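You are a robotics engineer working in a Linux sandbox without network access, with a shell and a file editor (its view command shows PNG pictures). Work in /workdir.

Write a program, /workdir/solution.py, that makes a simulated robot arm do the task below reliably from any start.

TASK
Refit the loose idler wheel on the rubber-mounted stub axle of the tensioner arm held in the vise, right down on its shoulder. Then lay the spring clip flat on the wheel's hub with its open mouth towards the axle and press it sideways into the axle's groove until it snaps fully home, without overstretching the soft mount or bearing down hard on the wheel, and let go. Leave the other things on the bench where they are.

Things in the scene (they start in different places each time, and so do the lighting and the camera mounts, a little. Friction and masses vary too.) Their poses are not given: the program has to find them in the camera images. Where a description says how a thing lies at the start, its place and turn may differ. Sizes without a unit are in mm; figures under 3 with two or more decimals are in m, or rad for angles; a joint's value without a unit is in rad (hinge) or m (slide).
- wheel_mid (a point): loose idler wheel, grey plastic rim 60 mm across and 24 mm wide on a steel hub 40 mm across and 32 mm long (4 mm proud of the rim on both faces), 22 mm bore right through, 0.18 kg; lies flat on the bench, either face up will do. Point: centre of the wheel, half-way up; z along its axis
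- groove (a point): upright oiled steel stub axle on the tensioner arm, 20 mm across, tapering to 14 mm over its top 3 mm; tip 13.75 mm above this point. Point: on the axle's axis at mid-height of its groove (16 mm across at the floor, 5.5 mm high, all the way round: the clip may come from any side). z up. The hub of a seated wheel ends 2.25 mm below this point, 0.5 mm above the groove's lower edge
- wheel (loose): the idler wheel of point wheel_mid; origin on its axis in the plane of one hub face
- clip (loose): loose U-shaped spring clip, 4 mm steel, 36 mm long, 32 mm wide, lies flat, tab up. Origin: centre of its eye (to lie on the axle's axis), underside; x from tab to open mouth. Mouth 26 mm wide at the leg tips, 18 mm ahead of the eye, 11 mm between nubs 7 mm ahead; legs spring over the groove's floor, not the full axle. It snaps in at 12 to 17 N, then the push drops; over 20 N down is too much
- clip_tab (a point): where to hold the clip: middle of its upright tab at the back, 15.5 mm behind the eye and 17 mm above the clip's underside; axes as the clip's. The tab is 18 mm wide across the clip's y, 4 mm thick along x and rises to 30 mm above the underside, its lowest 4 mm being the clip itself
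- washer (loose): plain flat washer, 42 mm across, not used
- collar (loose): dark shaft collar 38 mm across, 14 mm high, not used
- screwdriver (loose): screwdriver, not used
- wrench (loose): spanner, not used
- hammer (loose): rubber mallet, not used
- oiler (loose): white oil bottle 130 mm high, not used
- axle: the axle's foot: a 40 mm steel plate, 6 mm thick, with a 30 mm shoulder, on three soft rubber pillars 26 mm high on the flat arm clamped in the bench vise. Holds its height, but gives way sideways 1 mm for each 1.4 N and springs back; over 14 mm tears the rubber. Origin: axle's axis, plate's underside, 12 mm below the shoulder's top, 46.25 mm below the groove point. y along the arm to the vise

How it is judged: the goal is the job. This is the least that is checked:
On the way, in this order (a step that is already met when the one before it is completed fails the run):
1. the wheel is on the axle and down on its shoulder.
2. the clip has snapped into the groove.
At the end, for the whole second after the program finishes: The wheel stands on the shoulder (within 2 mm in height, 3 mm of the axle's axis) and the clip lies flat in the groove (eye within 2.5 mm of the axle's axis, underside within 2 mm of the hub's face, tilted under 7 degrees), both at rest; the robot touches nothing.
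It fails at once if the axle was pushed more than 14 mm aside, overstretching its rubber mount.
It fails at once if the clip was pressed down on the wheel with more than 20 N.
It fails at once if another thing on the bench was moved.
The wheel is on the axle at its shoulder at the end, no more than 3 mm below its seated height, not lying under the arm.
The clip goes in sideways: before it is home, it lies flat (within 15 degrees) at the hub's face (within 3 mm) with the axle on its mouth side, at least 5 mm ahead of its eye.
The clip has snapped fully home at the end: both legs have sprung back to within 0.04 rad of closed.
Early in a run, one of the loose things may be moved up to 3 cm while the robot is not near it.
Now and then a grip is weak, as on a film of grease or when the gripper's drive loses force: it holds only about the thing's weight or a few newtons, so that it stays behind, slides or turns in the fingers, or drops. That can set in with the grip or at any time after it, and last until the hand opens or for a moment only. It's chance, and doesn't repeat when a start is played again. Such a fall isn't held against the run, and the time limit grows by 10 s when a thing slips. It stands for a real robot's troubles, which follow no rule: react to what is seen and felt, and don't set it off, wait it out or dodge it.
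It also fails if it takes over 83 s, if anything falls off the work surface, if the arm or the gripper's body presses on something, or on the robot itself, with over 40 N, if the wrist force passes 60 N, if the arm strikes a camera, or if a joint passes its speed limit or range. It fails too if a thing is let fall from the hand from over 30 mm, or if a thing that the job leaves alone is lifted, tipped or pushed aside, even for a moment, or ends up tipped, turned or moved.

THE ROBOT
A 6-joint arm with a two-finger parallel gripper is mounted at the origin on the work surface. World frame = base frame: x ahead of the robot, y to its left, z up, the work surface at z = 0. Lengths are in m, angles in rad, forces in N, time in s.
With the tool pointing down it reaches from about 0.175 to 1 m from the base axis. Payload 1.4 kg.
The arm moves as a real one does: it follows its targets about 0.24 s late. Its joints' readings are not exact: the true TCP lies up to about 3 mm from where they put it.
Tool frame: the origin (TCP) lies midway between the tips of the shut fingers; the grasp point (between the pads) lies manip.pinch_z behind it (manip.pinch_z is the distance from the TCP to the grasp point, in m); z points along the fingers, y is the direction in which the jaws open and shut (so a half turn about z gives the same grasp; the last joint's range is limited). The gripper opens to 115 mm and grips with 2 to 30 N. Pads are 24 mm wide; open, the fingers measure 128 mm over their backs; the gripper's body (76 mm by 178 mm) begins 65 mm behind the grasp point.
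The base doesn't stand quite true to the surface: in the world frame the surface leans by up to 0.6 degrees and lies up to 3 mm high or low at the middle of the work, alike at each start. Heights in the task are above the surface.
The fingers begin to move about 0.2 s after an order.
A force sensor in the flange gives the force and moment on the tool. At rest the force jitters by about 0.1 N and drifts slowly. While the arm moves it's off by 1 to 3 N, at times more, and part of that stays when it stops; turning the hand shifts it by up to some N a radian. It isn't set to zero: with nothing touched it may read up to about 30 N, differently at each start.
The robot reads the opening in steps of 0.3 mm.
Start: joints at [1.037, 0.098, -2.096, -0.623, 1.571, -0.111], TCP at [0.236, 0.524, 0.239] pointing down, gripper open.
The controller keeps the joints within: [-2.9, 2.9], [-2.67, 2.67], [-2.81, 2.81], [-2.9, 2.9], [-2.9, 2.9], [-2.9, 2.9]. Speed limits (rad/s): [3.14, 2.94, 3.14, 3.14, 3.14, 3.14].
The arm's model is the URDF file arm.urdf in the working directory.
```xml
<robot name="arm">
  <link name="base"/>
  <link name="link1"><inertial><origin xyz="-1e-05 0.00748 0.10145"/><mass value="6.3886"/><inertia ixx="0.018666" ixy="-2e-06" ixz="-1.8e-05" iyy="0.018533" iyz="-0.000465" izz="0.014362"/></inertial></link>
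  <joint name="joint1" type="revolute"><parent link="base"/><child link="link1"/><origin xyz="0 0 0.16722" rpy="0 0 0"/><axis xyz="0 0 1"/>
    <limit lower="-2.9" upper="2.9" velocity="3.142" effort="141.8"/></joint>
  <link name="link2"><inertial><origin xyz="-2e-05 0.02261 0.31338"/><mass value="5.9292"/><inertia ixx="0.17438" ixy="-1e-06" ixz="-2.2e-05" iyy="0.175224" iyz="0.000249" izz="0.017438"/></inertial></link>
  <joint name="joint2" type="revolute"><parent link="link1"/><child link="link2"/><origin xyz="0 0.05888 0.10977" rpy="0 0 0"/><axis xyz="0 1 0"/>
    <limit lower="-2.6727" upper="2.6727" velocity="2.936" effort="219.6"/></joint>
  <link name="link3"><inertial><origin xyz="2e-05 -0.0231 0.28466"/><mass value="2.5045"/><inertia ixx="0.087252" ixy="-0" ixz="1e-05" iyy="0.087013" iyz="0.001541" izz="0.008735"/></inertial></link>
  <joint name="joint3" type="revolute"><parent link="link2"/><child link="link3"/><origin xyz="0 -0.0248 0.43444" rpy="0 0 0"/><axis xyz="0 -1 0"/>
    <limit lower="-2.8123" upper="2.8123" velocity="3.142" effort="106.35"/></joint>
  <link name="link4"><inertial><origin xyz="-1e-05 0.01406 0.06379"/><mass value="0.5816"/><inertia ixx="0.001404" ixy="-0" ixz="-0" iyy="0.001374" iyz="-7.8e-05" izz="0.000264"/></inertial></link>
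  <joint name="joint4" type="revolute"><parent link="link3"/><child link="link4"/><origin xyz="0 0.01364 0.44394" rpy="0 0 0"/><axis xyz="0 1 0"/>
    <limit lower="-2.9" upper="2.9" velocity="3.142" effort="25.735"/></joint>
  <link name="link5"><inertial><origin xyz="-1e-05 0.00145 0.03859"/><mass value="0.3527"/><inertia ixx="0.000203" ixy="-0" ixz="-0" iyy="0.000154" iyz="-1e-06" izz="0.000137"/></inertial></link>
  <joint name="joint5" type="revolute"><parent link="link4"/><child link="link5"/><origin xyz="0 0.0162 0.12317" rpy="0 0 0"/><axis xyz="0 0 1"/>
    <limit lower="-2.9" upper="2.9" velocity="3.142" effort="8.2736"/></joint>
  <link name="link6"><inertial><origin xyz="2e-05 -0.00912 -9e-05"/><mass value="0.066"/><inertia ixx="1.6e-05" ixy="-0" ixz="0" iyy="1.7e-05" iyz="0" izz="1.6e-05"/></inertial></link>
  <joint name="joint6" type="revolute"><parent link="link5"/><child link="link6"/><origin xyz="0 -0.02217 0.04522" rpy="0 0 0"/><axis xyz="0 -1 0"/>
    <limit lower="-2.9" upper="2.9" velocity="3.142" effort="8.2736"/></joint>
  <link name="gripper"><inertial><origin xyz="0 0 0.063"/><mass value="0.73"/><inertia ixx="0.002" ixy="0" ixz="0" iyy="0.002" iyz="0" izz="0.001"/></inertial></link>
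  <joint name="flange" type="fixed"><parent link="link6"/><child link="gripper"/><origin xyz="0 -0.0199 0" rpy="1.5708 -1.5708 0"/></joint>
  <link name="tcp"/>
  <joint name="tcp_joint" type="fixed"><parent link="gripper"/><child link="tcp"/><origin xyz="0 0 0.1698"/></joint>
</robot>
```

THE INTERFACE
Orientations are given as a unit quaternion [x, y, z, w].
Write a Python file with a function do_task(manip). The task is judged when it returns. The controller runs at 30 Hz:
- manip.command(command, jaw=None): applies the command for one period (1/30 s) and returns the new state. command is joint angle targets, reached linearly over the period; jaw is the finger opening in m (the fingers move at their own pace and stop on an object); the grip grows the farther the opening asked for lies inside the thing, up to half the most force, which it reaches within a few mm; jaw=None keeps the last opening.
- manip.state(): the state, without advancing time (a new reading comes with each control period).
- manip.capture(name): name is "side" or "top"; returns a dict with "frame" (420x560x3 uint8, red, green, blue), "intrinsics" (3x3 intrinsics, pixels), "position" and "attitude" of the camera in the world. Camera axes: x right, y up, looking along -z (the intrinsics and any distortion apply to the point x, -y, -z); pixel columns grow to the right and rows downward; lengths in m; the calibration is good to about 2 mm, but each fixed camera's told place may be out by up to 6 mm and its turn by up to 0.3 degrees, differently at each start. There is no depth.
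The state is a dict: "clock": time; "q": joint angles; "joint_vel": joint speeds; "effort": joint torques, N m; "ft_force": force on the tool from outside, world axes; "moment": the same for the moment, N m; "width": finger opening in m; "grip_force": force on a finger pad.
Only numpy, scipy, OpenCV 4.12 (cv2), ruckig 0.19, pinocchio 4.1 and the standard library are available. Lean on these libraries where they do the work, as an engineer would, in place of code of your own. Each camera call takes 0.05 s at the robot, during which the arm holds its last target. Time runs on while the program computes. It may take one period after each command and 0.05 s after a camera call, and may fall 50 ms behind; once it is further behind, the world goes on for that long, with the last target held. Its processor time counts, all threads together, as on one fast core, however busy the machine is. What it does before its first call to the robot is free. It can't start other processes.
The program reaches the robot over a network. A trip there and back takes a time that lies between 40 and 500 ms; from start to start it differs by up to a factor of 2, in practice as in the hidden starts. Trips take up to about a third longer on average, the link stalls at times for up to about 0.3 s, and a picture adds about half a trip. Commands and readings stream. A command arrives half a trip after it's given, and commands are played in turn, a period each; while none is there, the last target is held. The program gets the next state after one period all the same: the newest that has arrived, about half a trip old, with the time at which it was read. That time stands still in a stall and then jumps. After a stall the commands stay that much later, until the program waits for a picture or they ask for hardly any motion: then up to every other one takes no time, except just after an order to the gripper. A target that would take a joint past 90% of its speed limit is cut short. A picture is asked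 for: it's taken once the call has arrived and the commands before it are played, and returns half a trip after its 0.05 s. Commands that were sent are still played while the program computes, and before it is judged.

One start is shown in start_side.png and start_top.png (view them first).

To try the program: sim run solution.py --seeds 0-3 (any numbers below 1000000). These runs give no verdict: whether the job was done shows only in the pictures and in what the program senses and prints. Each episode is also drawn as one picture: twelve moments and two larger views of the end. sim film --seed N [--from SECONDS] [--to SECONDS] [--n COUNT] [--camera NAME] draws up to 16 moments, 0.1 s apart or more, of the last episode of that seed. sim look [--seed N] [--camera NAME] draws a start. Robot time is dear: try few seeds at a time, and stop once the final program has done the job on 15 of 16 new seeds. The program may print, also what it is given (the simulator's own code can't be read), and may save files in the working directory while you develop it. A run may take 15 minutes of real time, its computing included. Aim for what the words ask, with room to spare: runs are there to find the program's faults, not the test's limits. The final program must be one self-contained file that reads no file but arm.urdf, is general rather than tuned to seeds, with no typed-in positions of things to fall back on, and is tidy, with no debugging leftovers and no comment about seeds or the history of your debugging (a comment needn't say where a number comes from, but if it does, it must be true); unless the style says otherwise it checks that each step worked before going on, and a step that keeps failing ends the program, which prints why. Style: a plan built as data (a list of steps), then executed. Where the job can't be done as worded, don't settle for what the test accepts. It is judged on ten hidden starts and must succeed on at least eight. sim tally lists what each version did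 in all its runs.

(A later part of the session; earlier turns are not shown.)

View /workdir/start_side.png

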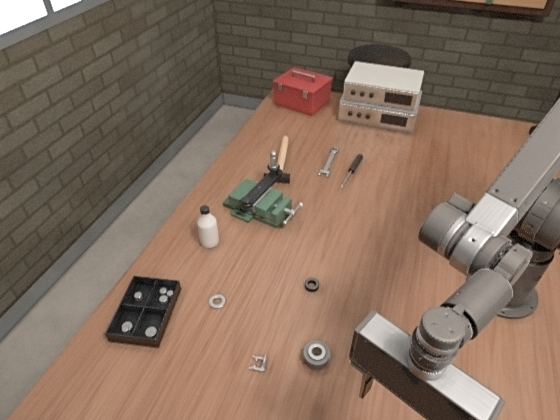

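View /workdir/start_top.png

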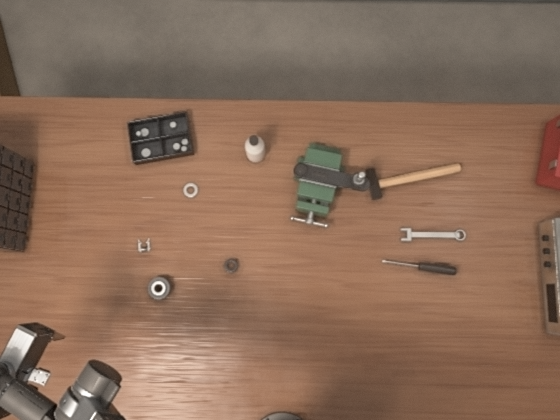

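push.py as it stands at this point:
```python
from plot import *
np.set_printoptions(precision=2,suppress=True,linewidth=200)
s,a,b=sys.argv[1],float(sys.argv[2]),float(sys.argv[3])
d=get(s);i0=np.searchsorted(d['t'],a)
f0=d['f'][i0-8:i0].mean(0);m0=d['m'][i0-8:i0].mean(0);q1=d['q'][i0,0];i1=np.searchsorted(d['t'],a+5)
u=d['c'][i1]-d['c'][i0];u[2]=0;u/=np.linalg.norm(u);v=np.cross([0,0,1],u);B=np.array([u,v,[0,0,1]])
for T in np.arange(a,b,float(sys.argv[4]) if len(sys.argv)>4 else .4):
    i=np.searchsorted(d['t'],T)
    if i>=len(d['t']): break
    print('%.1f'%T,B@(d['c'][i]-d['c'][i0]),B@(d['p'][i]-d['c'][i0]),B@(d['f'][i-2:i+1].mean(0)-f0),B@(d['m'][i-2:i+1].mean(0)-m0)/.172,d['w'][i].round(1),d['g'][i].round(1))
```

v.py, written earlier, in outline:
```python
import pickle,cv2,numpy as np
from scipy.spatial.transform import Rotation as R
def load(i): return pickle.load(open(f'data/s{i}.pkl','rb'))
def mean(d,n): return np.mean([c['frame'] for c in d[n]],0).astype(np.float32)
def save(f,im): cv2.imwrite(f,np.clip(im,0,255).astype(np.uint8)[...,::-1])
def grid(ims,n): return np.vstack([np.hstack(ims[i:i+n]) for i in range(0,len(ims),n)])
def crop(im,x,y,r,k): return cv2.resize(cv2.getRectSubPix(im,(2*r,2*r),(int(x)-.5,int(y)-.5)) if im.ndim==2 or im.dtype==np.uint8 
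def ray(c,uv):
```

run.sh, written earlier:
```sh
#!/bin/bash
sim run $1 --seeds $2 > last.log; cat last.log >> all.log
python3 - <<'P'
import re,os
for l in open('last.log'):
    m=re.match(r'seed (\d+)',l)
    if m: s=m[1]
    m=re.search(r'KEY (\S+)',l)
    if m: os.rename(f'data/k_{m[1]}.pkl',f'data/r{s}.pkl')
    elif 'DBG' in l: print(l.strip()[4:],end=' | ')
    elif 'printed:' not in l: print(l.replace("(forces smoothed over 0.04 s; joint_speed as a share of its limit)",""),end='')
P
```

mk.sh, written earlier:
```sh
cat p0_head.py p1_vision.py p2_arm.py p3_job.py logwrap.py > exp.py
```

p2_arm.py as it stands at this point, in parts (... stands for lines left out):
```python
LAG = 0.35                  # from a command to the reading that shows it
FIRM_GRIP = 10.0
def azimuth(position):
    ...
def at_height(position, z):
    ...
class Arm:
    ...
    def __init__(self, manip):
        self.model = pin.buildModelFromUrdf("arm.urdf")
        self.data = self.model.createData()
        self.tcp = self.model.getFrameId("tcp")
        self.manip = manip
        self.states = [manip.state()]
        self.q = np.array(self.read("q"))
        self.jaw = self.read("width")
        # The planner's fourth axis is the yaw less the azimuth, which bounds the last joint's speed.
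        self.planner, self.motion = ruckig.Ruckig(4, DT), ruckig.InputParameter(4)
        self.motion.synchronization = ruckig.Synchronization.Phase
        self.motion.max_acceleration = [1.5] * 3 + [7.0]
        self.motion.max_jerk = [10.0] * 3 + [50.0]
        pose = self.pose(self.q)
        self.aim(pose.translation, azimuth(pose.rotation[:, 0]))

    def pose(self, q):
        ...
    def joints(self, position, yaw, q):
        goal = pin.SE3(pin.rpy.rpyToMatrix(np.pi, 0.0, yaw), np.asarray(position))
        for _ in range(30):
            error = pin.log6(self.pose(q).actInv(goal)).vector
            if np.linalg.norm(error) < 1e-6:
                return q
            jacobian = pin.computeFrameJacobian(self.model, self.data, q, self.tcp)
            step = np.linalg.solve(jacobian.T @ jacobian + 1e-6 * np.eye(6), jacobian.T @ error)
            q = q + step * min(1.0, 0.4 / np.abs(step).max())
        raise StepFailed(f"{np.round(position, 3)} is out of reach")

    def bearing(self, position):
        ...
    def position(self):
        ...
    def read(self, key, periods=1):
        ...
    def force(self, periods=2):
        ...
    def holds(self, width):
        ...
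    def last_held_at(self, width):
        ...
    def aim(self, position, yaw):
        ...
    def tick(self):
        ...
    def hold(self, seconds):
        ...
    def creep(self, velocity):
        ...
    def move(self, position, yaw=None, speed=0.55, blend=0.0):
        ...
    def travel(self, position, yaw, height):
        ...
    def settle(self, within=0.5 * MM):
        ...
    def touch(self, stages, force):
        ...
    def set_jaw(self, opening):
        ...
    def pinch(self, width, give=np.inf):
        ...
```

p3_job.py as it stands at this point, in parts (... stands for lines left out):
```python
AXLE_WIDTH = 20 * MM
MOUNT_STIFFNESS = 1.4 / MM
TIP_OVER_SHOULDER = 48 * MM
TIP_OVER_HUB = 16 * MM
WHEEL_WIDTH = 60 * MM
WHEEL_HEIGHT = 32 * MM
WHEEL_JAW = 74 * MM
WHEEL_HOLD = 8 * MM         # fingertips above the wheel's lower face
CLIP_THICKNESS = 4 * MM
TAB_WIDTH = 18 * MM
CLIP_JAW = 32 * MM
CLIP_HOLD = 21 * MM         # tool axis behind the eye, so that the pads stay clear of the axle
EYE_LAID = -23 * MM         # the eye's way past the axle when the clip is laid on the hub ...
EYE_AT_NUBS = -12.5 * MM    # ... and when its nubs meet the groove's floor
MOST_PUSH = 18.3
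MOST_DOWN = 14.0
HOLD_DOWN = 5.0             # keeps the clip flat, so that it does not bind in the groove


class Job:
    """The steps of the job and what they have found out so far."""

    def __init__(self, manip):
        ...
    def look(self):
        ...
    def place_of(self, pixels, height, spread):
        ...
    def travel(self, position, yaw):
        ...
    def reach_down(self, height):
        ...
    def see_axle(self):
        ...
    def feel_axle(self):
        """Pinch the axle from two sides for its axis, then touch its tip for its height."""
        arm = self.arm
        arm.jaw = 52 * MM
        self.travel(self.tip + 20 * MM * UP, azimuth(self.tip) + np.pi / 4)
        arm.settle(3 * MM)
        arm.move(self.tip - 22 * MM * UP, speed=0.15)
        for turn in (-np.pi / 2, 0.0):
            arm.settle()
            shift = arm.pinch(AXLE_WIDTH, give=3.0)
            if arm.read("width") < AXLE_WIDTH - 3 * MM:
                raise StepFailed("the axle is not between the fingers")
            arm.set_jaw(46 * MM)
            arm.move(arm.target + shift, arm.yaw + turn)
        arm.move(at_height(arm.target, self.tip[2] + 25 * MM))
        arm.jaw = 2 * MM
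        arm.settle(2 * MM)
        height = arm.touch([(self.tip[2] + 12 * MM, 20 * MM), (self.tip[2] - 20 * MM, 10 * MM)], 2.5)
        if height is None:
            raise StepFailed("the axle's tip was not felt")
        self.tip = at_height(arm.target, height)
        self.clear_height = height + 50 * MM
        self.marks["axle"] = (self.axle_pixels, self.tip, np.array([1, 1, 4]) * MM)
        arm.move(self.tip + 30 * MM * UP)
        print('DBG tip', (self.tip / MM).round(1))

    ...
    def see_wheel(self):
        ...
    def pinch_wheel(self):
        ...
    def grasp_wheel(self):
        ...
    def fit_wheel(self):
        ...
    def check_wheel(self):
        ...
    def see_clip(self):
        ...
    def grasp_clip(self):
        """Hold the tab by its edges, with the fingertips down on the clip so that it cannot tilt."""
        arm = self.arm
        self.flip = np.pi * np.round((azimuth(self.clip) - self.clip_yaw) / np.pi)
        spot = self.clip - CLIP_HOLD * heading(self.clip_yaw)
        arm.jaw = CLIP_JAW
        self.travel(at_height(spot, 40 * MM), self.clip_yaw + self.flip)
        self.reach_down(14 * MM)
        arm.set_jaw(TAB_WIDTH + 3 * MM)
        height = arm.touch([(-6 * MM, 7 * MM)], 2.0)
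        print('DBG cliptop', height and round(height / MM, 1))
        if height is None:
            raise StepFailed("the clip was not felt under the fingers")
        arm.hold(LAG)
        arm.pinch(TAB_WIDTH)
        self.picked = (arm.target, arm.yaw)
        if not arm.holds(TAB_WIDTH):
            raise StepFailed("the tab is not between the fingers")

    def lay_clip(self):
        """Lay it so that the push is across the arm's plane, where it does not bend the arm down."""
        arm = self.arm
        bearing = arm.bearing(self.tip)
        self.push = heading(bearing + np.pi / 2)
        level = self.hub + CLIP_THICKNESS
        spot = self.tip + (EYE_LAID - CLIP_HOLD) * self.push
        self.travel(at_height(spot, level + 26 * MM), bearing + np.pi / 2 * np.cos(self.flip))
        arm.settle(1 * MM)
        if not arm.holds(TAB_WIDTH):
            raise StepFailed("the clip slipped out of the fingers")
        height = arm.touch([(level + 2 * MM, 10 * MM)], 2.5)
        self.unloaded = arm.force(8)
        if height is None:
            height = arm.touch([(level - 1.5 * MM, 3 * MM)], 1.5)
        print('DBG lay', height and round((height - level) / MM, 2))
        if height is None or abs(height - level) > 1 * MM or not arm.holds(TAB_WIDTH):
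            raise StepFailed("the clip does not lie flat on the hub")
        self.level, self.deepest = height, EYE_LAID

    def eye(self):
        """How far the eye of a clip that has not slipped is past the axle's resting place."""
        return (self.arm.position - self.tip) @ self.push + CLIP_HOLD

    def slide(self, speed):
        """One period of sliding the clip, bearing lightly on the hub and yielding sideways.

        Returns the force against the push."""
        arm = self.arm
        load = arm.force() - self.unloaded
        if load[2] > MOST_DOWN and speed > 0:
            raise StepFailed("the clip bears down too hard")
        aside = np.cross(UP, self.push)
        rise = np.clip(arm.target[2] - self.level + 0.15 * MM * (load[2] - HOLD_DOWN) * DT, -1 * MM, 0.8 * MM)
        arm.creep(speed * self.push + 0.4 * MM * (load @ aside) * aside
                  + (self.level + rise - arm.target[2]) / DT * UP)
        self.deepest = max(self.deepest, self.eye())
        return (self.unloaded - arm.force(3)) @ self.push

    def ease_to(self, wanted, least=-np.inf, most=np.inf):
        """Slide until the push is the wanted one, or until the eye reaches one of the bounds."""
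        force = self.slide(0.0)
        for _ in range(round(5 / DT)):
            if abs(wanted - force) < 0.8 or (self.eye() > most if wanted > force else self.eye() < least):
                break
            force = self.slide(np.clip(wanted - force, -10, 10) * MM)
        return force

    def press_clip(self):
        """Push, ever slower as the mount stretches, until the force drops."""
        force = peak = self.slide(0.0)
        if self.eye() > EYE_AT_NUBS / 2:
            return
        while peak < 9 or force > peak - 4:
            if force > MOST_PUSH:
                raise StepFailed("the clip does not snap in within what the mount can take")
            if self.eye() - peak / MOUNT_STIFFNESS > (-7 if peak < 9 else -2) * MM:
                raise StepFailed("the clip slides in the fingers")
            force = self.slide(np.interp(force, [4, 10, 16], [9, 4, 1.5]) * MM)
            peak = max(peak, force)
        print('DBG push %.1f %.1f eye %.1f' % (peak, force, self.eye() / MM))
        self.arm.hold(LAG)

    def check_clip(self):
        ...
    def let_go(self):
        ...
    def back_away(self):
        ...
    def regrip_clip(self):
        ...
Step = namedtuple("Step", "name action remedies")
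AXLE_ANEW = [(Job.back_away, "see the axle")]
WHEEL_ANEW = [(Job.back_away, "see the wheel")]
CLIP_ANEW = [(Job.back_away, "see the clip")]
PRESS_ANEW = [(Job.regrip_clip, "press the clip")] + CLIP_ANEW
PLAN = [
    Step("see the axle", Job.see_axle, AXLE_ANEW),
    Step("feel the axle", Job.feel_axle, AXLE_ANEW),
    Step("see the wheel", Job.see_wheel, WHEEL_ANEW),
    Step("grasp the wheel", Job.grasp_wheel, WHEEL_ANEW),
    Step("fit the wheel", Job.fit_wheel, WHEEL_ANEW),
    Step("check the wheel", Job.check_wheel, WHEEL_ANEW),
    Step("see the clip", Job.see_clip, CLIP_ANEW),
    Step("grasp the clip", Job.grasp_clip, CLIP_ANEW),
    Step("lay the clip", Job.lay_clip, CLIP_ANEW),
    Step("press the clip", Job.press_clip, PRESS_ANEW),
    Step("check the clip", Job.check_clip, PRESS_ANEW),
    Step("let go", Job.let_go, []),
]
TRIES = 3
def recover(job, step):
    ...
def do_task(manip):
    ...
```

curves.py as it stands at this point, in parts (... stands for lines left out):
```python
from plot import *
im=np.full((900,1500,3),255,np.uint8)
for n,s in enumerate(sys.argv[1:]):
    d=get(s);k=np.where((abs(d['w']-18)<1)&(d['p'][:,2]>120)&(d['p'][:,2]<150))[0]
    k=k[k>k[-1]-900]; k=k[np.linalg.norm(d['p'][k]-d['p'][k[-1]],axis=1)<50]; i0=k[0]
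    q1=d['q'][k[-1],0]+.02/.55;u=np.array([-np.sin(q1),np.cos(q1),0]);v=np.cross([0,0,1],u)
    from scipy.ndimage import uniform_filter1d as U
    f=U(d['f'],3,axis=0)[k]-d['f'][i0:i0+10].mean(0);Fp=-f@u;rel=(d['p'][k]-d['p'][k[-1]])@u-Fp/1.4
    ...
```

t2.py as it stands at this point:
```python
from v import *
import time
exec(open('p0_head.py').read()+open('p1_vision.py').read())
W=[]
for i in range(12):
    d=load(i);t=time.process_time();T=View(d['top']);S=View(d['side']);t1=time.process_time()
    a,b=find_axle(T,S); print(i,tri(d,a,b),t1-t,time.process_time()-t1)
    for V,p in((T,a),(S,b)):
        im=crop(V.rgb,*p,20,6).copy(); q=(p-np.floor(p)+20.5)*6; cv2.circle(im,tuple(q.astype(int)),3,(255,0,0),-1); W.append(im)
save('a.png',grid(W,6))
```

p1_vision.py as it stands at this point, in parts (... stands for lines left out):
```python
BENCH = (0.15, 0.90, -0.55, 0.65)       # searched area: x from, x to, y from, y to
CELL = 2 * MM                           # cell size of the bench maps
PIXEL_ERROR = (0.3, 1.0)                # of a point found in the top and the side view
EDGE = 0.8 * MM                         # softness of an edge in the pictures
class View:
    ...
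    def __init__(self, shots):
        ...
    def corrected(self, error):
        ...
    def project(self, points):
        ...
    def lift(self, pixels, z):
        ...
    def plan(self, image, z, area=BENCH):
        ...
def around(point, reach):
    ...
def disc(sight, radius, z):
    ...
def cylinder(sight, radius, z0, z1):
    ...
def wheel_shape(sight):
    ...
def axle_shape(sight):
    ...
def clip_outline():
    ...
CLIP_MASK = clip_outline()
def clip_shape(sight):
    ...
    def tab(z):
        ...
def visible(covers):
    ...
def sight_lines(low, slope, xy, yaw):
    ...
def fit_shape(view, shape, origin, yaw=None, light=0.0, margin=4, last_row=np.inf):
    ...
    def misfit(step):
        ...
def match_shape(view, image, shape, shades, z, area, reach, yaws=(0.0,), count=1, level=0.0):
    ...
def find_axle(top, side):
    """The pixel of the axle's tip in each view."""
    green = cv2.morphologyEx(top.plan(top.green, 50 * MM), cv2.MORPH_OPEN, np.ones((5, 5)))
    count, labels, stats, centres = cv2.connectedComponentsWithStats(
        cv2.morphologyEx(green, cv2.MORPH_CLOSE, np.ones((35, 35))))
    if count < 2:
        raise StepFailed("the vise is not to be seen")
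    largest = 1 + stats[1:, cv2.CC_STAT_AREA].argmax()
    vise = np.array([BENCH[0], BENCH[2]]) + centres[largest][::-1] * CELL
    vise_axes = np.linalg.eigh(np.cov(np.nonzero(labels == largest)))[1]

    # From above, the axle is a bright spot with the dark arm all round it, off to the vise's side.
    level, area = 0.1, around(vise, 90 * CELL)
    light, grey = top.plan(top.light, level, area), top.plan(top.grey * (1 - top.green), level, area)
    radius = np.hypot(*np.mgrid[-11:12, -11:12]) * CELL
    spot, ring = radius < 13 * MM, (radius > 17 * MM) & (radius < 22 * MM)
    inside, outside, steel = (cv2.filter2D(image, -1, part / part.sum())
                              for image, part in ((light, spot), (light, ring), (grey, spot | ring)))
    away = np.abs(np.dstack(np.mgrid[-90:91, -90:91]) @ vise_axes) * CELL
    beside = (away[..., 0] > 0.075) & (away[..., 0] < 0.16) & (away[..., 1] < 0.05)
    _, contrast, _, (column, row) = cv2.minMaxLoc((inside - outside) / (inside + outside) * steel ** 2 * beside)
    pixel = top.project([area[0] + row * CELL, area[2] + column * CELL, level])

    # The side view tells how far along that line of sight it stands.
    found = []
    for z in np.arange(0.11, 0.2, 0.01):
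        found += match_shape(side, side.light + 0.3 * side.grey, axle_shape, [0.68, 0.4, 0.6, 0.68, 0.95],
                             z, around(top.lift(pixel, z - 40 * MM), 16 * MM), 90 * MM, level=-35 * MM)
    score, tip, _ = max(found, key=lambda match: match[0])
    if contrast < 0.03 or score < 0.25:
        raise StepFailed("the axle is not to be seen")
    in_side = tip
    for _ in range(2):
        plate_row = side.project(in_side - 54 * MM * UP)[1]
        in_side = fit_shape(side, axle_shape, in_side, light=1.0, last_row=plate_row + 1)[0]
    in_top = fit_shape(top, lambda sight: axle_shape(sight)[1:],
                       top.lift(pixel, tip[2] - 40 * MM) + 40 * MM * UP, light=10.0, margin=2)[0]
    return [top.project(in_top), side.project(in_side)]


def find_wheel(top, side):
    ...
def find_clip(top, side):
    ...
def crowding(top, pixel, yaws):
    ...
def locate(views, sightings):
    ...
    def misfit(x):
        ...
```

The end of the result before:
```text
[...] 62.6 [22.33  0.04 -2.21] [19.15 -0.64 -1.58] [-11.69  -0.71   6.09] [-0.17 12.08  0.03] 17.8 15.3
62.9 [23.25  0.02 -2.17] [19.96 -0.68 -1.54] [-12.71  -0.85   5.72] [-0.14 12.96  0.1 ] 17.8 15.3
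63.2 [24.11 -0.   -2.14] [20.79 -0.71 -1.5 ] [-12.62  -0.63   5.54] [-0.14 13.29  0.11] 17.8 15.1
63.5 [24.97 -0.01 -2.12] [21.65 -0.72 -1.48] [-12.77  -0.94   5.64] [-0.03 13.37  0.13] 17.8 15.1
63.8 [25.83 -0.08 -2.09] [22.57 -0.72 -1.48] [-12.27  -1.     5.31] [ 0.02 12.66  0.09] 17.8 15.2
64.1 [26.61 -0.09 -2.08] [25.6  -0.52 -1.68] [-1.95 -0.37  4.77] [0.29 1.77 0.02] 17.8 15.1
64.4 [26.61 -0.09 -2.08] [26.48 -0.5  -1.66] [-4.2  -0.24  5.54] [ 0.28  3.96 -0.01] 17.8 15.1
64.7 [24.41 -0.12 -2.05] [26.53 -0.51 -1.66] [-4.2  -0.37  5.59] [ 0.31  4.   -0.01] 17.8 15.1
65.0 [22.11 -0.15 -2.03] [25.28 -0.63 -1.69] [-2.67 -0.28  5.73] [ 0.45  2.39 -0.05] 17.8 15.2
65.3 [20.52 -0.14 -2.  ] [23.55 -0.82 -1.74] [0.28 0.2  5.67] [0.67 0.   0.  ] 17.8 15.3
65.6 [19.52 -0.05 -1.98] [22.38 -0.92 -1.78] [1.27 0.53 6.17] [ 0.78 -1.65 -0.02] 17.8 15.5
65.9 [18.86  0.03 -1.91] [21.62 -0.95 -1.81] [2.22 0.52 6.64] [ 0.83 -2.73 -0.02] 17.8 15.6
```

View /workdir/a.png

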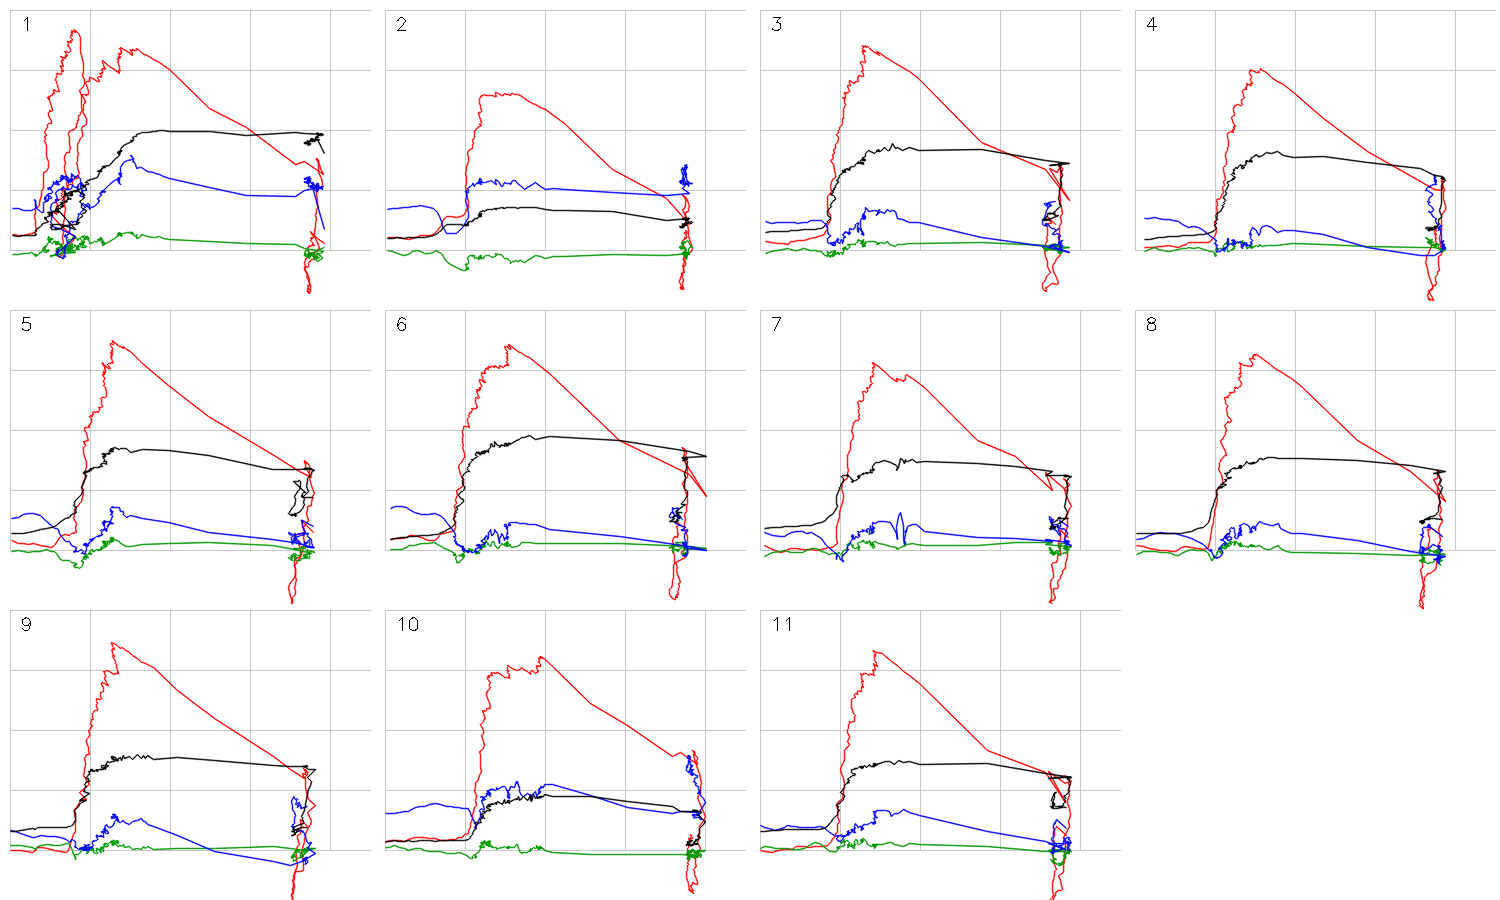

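```bash
cd /workdir; cat > sub.py <<'E'
def sub(f,*prs):
    s=open(f).read()
    for a,b in prs:
        assert s.count(a)==1,(a,s.count(a)); s=s.replace(a,b)
    open(f,'w').write(s)
E
python3 - <<'E'
from sub import sub
sub('p2_arm.py',
("        goal = pin.SE3(pin.rpy.rpyToMatrix(np.pi, 0.0, yaw), np.asarray(position))","        goal = pin.SE3(pin.exp3(self.tilt) @ pin.rpy.rpyToMatrix(np.pi, 0.0, yaw), np.asarray(position))"),
("""        self.jaw = self.read("width")
""","""        self.jaw = self.read("width")
        self.tilt = np.zeros(3)
"""))
s=open('p3_job.py').read()
a=s.index("        aside = np.cross");b=s.index("        self.deepest = max(")
s=s[:a]+'''        aside = np.cross(UP, self.push)
        arm.tilt += 0.2 * (WRIST_GIVE * (load @ self.push) * aside - arm.tilt)
        climb = 1.5 * (self.level + 0.4 * MM - arm.position[2])
        rise = np.clip(arm.target[2] - self.level + climb * DT, -2 * MM, 1 * MM)
        arm.creep(speed * self.push + 0.4 * MM * (load @ aside) * aside
                  + (self.level + rise - arm.target[2]) / DT * UP)
'''+s[b:]
s=s.replace("EYE_AT_NUBS = -12.5 * MM  ","EYE_AT_NUBS = -15 * MM    ").replace("HOLD_DOWN = 5.0             # keeps the clip flat, so that it does not bind in the groove","WRIST_GIVE = 0.0009         # rad that the held clip dips for each newton of push")
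s=s.replace("self.tip - 22 * MM * UP","self.tip - 28 * MM * UP")
open('p3_job.py','w').write(s)
E
sh mk.sh; ./run.sh exp.py 1 | grep -o 'lay the clip.*';./run.sh exp.py 5 | grep -o 'lay the clip.*'; python3 curves.py 1 5
```

View /workdir/a.png

```text
lay the clip 36.8 | lay -0.33 | press the clip 43.3 |     Could not press the clip: the clip does not snap in within what the mount can take
lay the clip 38.2 | lay -0.27 | press the clip 45.2 |     Could not press the clip: the clip does not snap in within what the mount can take
```

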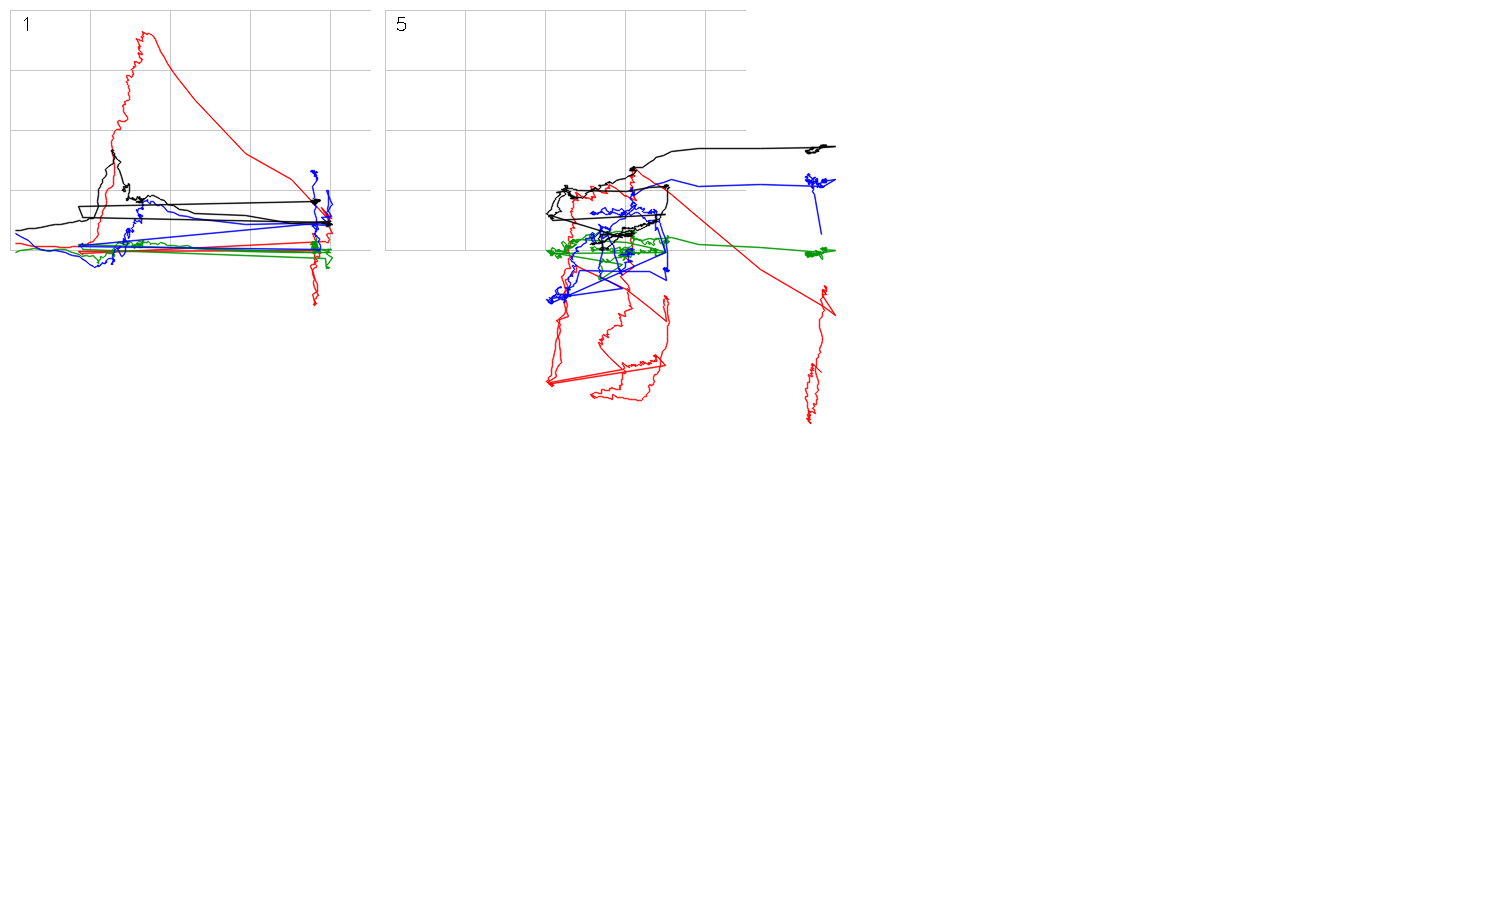

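```bash
cd /workdir; tail -95 all.log | grep -A30 -E '^seed .*ran|lay the' | grep -vE 'wheel |axle [0-9]|tip|KEY' | tr '\n' '|' | sed 's/  */ /g; s/DBG//g'; echo; python3 push.py 5 44 54 .25; python3 plot.py 5 43 85
```

View /workdir/a.png

```text
seed 1: ran (62.22 s, 0.13 s of it while the program computed)| peaks (forces smoothed over 0.04 s; joint_speed as a share of its limit): {'wrist_N': 17.82, 'joint_speed': 0.6}| printed:|  pinch -10.2 -2.2 w 37.0 g 1.6|  pinch -1.1 -0.4 w 19.8 g 15.0|  pinch 2.6 -0.2 w 60.3 g 15.0|  twist -45 3|  pinch 0.0 -0.3 w 58.5 g 15.0|  seat -1.1|  hub -0.03|  see the clip 29.7|  clip [4.728e+02 2.610e+02 4.000e-01] 1.89|  grasp the clip 29.7|  cliptop 4.7|  pinch -1.5 -0.9 w 17.8 g 15.2|  lay the clip 36.8|  lay -0.33|  press the clip 43.3| Could not press the clip: the clip does not snap in within what the mount can take|  pinch 0.0 -0.0 w 12.1 g 0.0|  pinch 0.0 0.0 w 17.8 g 15.0|  press the clip 55.9|  check the clip 56.0|  tug -3.3 eye -2.6 slack 0.0|  home 1.2 eye 0.6|  let go 59.2|seed 1 drawn, picture: /workdir/pics/film_68_1.png|1 run|seed 5: ran (86.84 s, 0.22 s of it while the program computed)| peaks (forces smoothed over 0.04 s; joint_speed as a share of its limit): {'wrist_N': 20.21, 'joint_speed': 0.6}| printed:|  pinch -1.7 -1.6 w 19.8 g 15.0|  pinch 0.8 0.7 w 19.8 g 15.0|  pinch 2.4 0.0 w 60.0 g 15.0|  twist -45 13|  pinch 1.7 0.2 w 59.4 g 15.0|  seat None|  hub -0.02|  see the clip 30.5|  clip [453.3 377.2 1. ] -0.08|  grasp the clip 30.5|  cliptop 5.7|  pinch 1.5 1.3 w 17.8 g 15.3|  lay the clip 38.2|  lay -0.27|  press the clip 45.2| Could not press the clip: the clip does not snap in within what the mount can take|  pinch -0.3 -0.1 w 17.8 g 15.0|  press the clip 58.2|  push 9.6 4.9 eye -3.7|  check the clip 60.6|  tug -1.5 eye -12.6 slack -7.6| Could not check the clip: the clip does not hold on the axle|  pinch -0.5 -0.4 w 17.8 g 15.0|  press the clip 69.7|  push 17.8 13.5 eye 4.8|  check the clip 78.1|  tug -3.3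 eye -1.0 slack 2.4|  home 1.3 eye 2.4|  let go 83.4|seed 5 drawn, picture: /workdir/pics/film_69_5.png|1 run|
44.0 [0. 0. 0.] [-0.01  0.04  0.64] [-0.02 -0.07  0.05] [-0.05  0.    0.01] 17.8 15.1
44.2 [-0.  -0.  -0.3] [-0.02 -0.02  0.14] [-0.2  -0.19 -0.12] [-0.13  0.07  0.05] 17.8 15.1
44.5 [-0.  -0.  -1.1] [-0.01 -0.04 -0.18] [-0.26 -0.03 -0.07] [-0.1   0.07  0.1 ] 17.8 15.1
44.8 [-0.  -0.  -1.8] [-0.01  0.01 -0.99] [-0.28 -0.43 -0.13] [-0.14  0.02  0.06] 17.8 15.1
45.0 [-0.  -0.  -2.6] [-0.01 -0.02 -1.72] [-0.14 -0.08 -0.04] [-0.1   0.02  0.09] 17.8 15.2
45.2 [ 0.    0.01 -1.72] [-0.04 -0.35 -1.98] [-0.18  0.54  2.06] [ 0.21 -0.22  0.03] 17.8 15.6
45.5 [ 2.4   0.01 -1.51] [-0.05 -0.46 -2.11] [-0.13  0.67  3.22] [ 0.38 -0.4   0.04] 17.8 16.0
45.8 [ 4.8  -0.02 -1.27] [ 1.42 -0.04 -2.03] [-1.11 -0.43  3.48] [-0.34  0.26 -0.01] 17.8 15.9
46.0 [ 6.9  -0.1  -1.13] [ 4.2   0.24 -1.85] [-0.27 -0.01  1.83] [-0.21  0.17  0.  ] 17.8 15.5
46.2 [ 9.3  -0.14 -1.03] [ 6.82  0.37 -1.73] [-0.33 -0.16  1.24] [-0.12  0.18  0.05] 17.8 15.3
46.5 [11.4  -0.2  -0.98] [ 9.    0.43 -1.66] [-0.49 -0.47  0.3 ] [-0.25  0.13  0.11] 17.8 15.2
46.8 [13.5  -0.25 -0.96] [11.    0.17 -1.37] [-0.71 -0.   -0.67] [-0.11  0.57  0.13] 17.8 15.0
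47.0 [15.9  -0.3  -1.09] [12.73 -0.09 -1.08] [-2.53  0.13 -0.44] [0.31 2.87 0.13] 17.8 15.0
47.2 [17.97 -0.32 -1.28] [14.55 -0.23 -0.89] [-4.77  0.64 -0.82] [0.58 5.26 0.1 ] 17.8 15.0
47.5 [20.05 -0.31 -1.56] [16.28 -0.3  -0.79] [-6.54  0.54 -0.16] [0.68 7.59 0.08] 17.8 15.0
47.8 [21.74 -0.28 -1.87] [17.61 -0.32 -0.74] [-8.28  0.5   0.14] [0.76 9.46 0.13] 17.8 15.0
48.0 [22.92 -0.27 -2.16] [18.61 -0.33 -0.71] [-9.39  0.79  0.13] [ 0.87 10.88  0.09] 17.8 15.1
48.2 [24.01 -0.23 -2.49] [19.57 -0.46 -0.79] [-10.79   0.79   0.55] [ 0.97 12.1   0.17] 17.8 15.1
48.5 [24.82 -0.18 -2.73] [20.26 -0.5  -1.  ] [-11.97   1.02   0.73] [ 1.08 13.04  0.21] 17.8 15.1
48.8 [25.54 -0.11 -2.9 ] [20.81 -0.59 -1.08] [-12.6    1.21   1.09] [ 1.24 13.73  0.23] 17.8 15.0
49.0 [26.27  0.   -3.07] [21.37 -0.68 -1.13] [-13.62   1.61   1.32] [ 1.33 14.51  0.24] 17.8 15.1
49.2 [26.94  0.12 -3.24] [21.85 -0.77 -1.09] [-13.98   1.44   1.33] [ 1.41 15.07  0.28] 17.8 15.1
49.5 [27.47  0.23 -3.4 ] [22.28 -0.81 -1.1 ] [-14.75   1.79   1.42] [ 1.63 15.54  0.34] 17.8 15.1
49.8 [28.    0.4  -3.58] [22.69 -0.9  -1.08] [-15.17   2.15   1.73] [ 1.78 16.18  0.3 ] 17.8 15.1
50.0 [28.41  0.57 -3.74] [23.02 -0.95 -1.05] [-15.47   2.16   2.39] [ 1.91 16.47  0.34] 17.8 15.1
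50.2 [28.79  0.72 -3.91] [23.35 -0.92 -1.1 ] [-16.01   2.11   2.54] [ 1.89 16.8   0.38] 17.8 15.1
50.5 [29.22  0.88 -3.94] [23.82 -0.76 -1.25] [-15.37   1.67   2.43] [ 1.53 16.37  0.24] 17.8 15.0
50.8 [29.7   0.99 -3.94] [24.19 -0.67 -1.33] [-15.58   1.35   2.35] [ 1.22 16.65  0.16] 17.8 15.0
51.0 [30.07  1.09 -3.94] [24.52 -0.66 -1.33] [-16.18   1.37   2.39] [ 1.17 17.05  0.17] 17.8 15.0
51.2 [30.42  1.17 -3.94] [24.75 -0.63 -1.34] [-16.51   1.28   2.68] [ 1.1  17.39  0.19] 17.8 15.0
51.5 [30.82  1.27 -3.94] [24.98 -0.61 -1.37] [-16.77   1.33   2.79] [ 1.09 17.65  0.18] 17.8 15.1
51.8 [31.22  1.36 -3.94] [25.23 -0.59 -1.36] [-16.75   1.26   3.29] [ 1.09 17.98  0.15] 17.8 15.1
52.0 [31.58  1.44 -3.94] [25.47 -0.57 -1.38] [-17.19   1.3    3.38] [ 1.12 18.25  0.13] 17.8 15.1
52.2 [31.98  1.54 -3.94] [25.73 -0.55 -1.39] [-17.69   1.3    3.78] [ 1.13 18.63  0.13] 17.8 15.1
52.5 [32.33  1.62 -3.94] [25.93 -0.53 -1.4 ] [-18.09   1.32   3.89] [ 1.04 18.97  0.14] 17.8 15.1
52.8 [31.48  1.72 -3.94] [26.15 -0.51 -1.41] [-18.43   1.29   4.12] [ 1.05 19.21  0.16] 17.8 15.1
53.0 [28.82  1.88 -3.94] [26.2  -0.46 -1.47] [-18.56   1.27   4.55] [ 0.99 19.32  0.1 ] 17.8 15.1
53.2 [26.16  2.02 -3.94] [24.76 -0.24 -1.56] [-16.53   0.97   4.71] [ 0.71 17.46  0.02] 17.8 15.1
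53.5 [23.82  2.1  -3.92] [23.28 -0.07 -1.64] [-14.61   0.55   4.46] [ 0.37 15.28 -0.03] 17.8 15.0
53.8 [21.17  2.18 -3.87] [21.54  0.11 -1.71] [-12.03   0.24   4.33] [ 0.18 12.89 -0.05] 17.8 15.0
```

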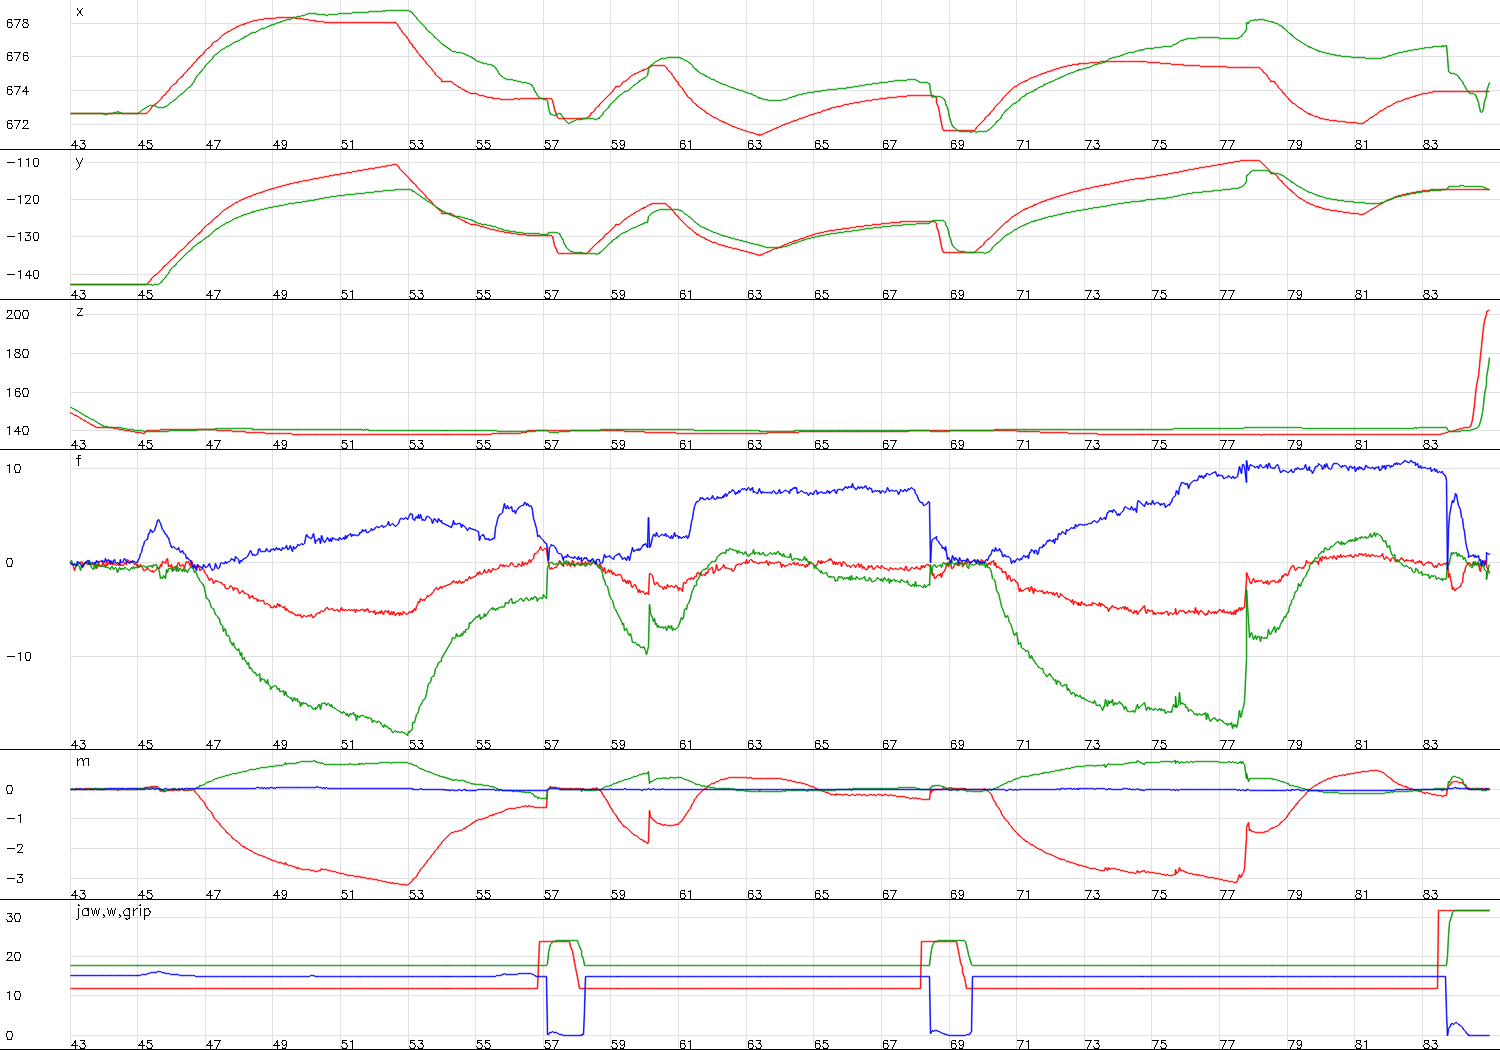

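```bash
cd /workdir; python3 - <<'E'
from sub import sub
sub('p3_job.py',
("WRIST_GIVE = 0.0009 ","HOLD_DOWN = 4.0\nLEG_GAP = 1.5 * MM\nWRIST_GIVE = 0.0 "),
("climb = 1.5 * (self.level + 0.4 * MM - arm.position[2])","climb = 0.15 * MM * (load[2] - HOLD_DOWN)"),
("""        arm.hold(LAG)
        arm.pinch(TAB_WIDTH)
        self.picked""","""        arm.move(at_height(spot, height + LEG_GAP))
        arm.settle(0.3 * MM)
        arm.pinch(TAB_WIDTH)
        self.tips_over_clip = CLIP_THICKNESS + arm.position[2] - height
        self.picked"""),
("level = self.hub + CLIP_THICKNESS","level = self.hub + self.tips_over_clip"))
E
sh mk.sh; ./run.sh exp.py 1-2 | sed 's/.*grasp the clip/grasp/'; python3 curves.py 1 2
```

View /workdir/a.png

```text
seed 1: ran (90.06 s, 0.26 s of it while the program computed)
  peaks : {'wrist_N': 19.06, 'joint_speed': 0.6}
grasp 29.7 | cliptop 4.7 | pinch -0.0 -0.1 w 17.8 g 15.0 | lay the clip 37.1 | lay 5.23 |     Could not lay the clip: the clip does not lie flat on the hub
grasp 49.4 | cliptop 4.7 | pinch -0.0 -0.1 w 17.8 g 15.0 | lay the clip 56.9 | lay -0.51 | press the clip 63.4 |     Could not press the clip: the clip does not snap in within what the mount can take
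pinch 0.2 -0.1 w 17.8 g 15.0 | press the clip 76.6 | push 14.8 9.9 eye 3.7 | check the clip 82.4 | tug -3.2 eye -1.0 slack 2.0 | home 1.2 eye 2.4 | let go 87.1 |     The wheel is seated and the clip is home.
seed 2: ran (58.74 s, 0.19 s of it while the program computed)
  peaks : {'wrist_N': 17.01, 'joint_speed': 0.59}
grasp 32.2 | cliptop 5.0 | pinch -0.2 0.1 w 17.8 g 15.0 | lay the clip 40.2 | lay -0.36 | press the clip 47.3 | push 15.4 11.2 eye 1.4 | check the clip 52.8 | tug -3.3 eye -2.6 slack 0.1 | home 1.3 eye 0.9 | let go 55.8 |     The wheel is seated and the clip is home.
seed 1 drawn, picture: /workdir/pics/film_71_1.png
seed 2 drawn, picture: /workdir/pics/film_71_2.png
2 run
```

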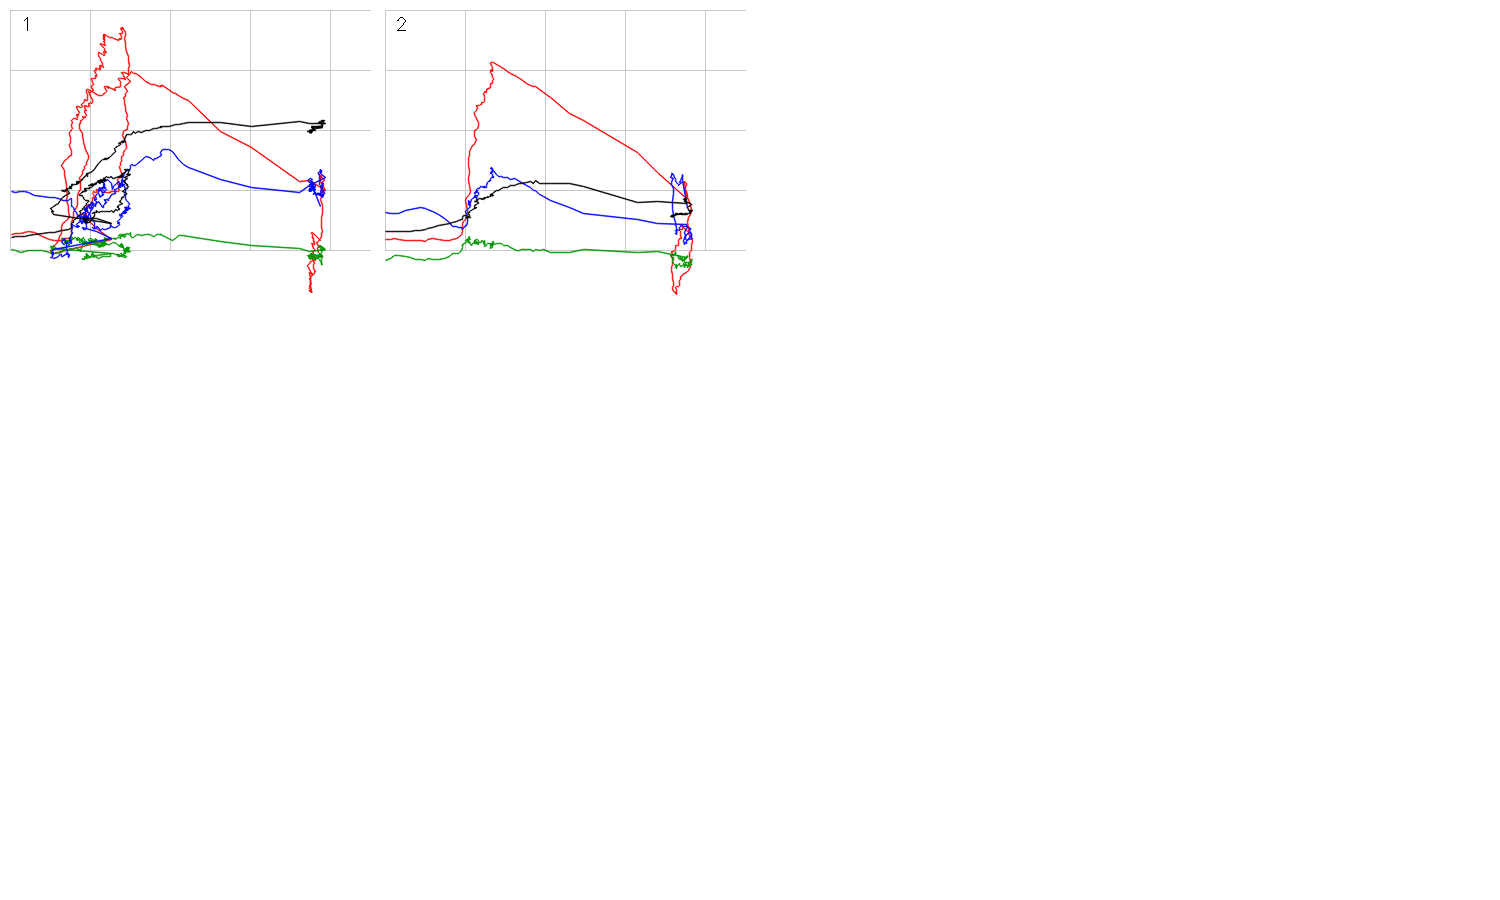

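```bash
cd /workdir; python3 - <<'E'
from sub import sub
sub('p3_job.py',
("LEG_GAP = 1.5 * MM","LEG_GAP = 0.7 * MM"),
("        while peak < 9 or force > peak - 4:\n","        phase = 0.0\n        while peak < 9 or force > peak - 4:\n"),
("            force = self.slide(np.interp(force, [4, 10, 16], [9, 4, 1.5]) * MM)\n","""            phase += 2 * np.pi * 1.5 * DT
            force = self.slide(np.interp(force, [4, 9, 14], [9, 3, 1.5]) * MM,
                               np.interp(force, [2, 6], [0, 0.06]) * np.sin(phase))
"""),
("def slide(self, speed):","def slide(self, speed, rock=0.0):"),
("        aside = np.cross(UP, self.push)\n","        aside = np.cross(UP, self.push)\n        arm.yaw = self.push_yaw + rock\n"),
("        self.travel(at_height(spot, level + 26 * MM), bearing + np.pi / 2 * np.cos(self.flip))","        self.push_yaw = bearing + np.pi / 2 * np.cos(self.flip)\n        self.travel(at_height(spot, level + 26 * MM), self.push_yaw)"),
("        self.arm.hold(LAG)\n\n    def check_clip","        self.slide(0.0)\n        self.arm.hold(LAG)\n\n    def check_clip"))
E
sed -i 's/np.full((900,1500,3)/np.full((300*((len(sys.argv)+2)\/\/4),1500,3)/' curves.py
sh mk.sh; for s in 1 5; do ./run.sh exp.py $s | sed 's/.*grasp the clip/grasp/'; done; python3 curves.py 1 5
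```

View /workdir/a.png

```text
seed 1: ran (56.82 s, 0.2 s of it while the program computed)
  peaks : {'wrist_N': 12.4, 'joint_speed': 0.6}
grasp 29.7 | cliptop 4.7 | pinch 0.0 0.0 w 17.8 g 15.0 | lay the clip 37.3 | lay -0.46 | press the clip 43.9 | push 12.4 7.4 eye 1.9 | check the clip 49.5 | tug -3.3 eye -2.4 slack 0.2 | home 1.2 eye 1.1 | let go 53.9 |     The wheel is seated and the clip is home.
seed 1 drawn, picture: /workdir/pics/film_72_1.png
1 run
seed 5: ran (58.98 s, 0.12 s of it while the program computed)
  peaks : {'wrist_N': 12.95, 'joint_speed': 0.6}
grasp 29.5 | cliptop 5.8 | pinch 0.0 0.1 w 17.8 g 15.0 | lay the clip 37.5 | lay -0.24 | press the clip 44.7 | push 12.9 6.9 eye 1.9 | check the clip 50.7 | tug -3.3 eye -2.5 slack 0.8 | home 1.2 eye 1.1 | let go 56.1 |     The wheel is seated and the clip is home.
seed 5 drawn, picture: /workdir/pics/film_73_5.png
1 run
```

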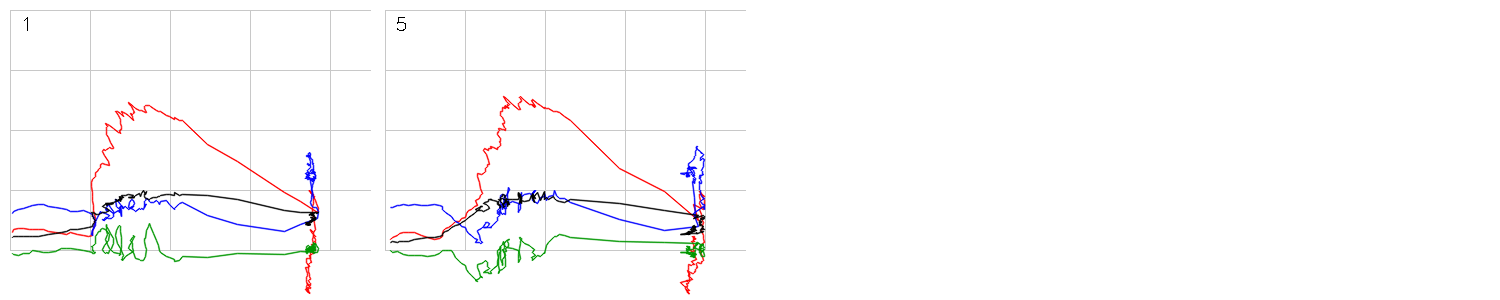

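```bash
cd /workdir; cat > t5.py <<'E'
from v import *
src=open('p1_vision.py').read().replace("    return [top.project(in_top), side.project(in_side)]","    return top.project(in_top), [side.project(p) for p in (tip,in_side,fit_shape(side,axle_shape,tip,light=1.)[0],fit_shape(side,axle_shape,tip,light=1.,last_row=side.project(tip-.054*UP)[1]+1)[0])]")
exec(open('p0_head.py').read()+src)
Z=[]
for i in range(51):
    d=load(i);V=[View(d[n][:1]) for n in CAMERAS]
    a,bs=find_axle(*V);c,y=find_clip(*V)
    Z.append([tri(d,a,b)[0][2] for b in bs]+[tri(d,*c)[0][2] if c[1] is not None else 0])
Z=np.array(Z)*1e3;np.set_printoptions(precision=1,suppress=True)
Z=np.c_[Z[:,:4],Z[:,[0,1]].mean(1),Z[:,[0,3]].mean(1),Z[:,4]]
for X in (Z,Z-Z[:,-1:]): print(X.mean(0),X.std(0),X.min(0),X.max(0),sep='\n');print()
E
OMP_NUM_THREADS=1 python3 t5.py
```

```text
[150.  152.7 146.1 152.2 151.4 151.1  -0.7]
[8.  7.5 8.  7.4 7.6 7.6 6.5]
[133.9 139.4 131.7 139.4 138.1 136.7 -12.4]
[171.8 172.5 166.8 172.5 172.2 172.2  13.2]

[150.7 153.4 146.8 152.9 152.1 151.8   0. ]
[5.9 5.2 5.9 5.2 5.3 5.5 0. ]
[138.5 144.1 133.4 143.9 143.5 141.2   0. ]
[165.9 166.3 161.  166.2 166.1 166.1   0. ]
```

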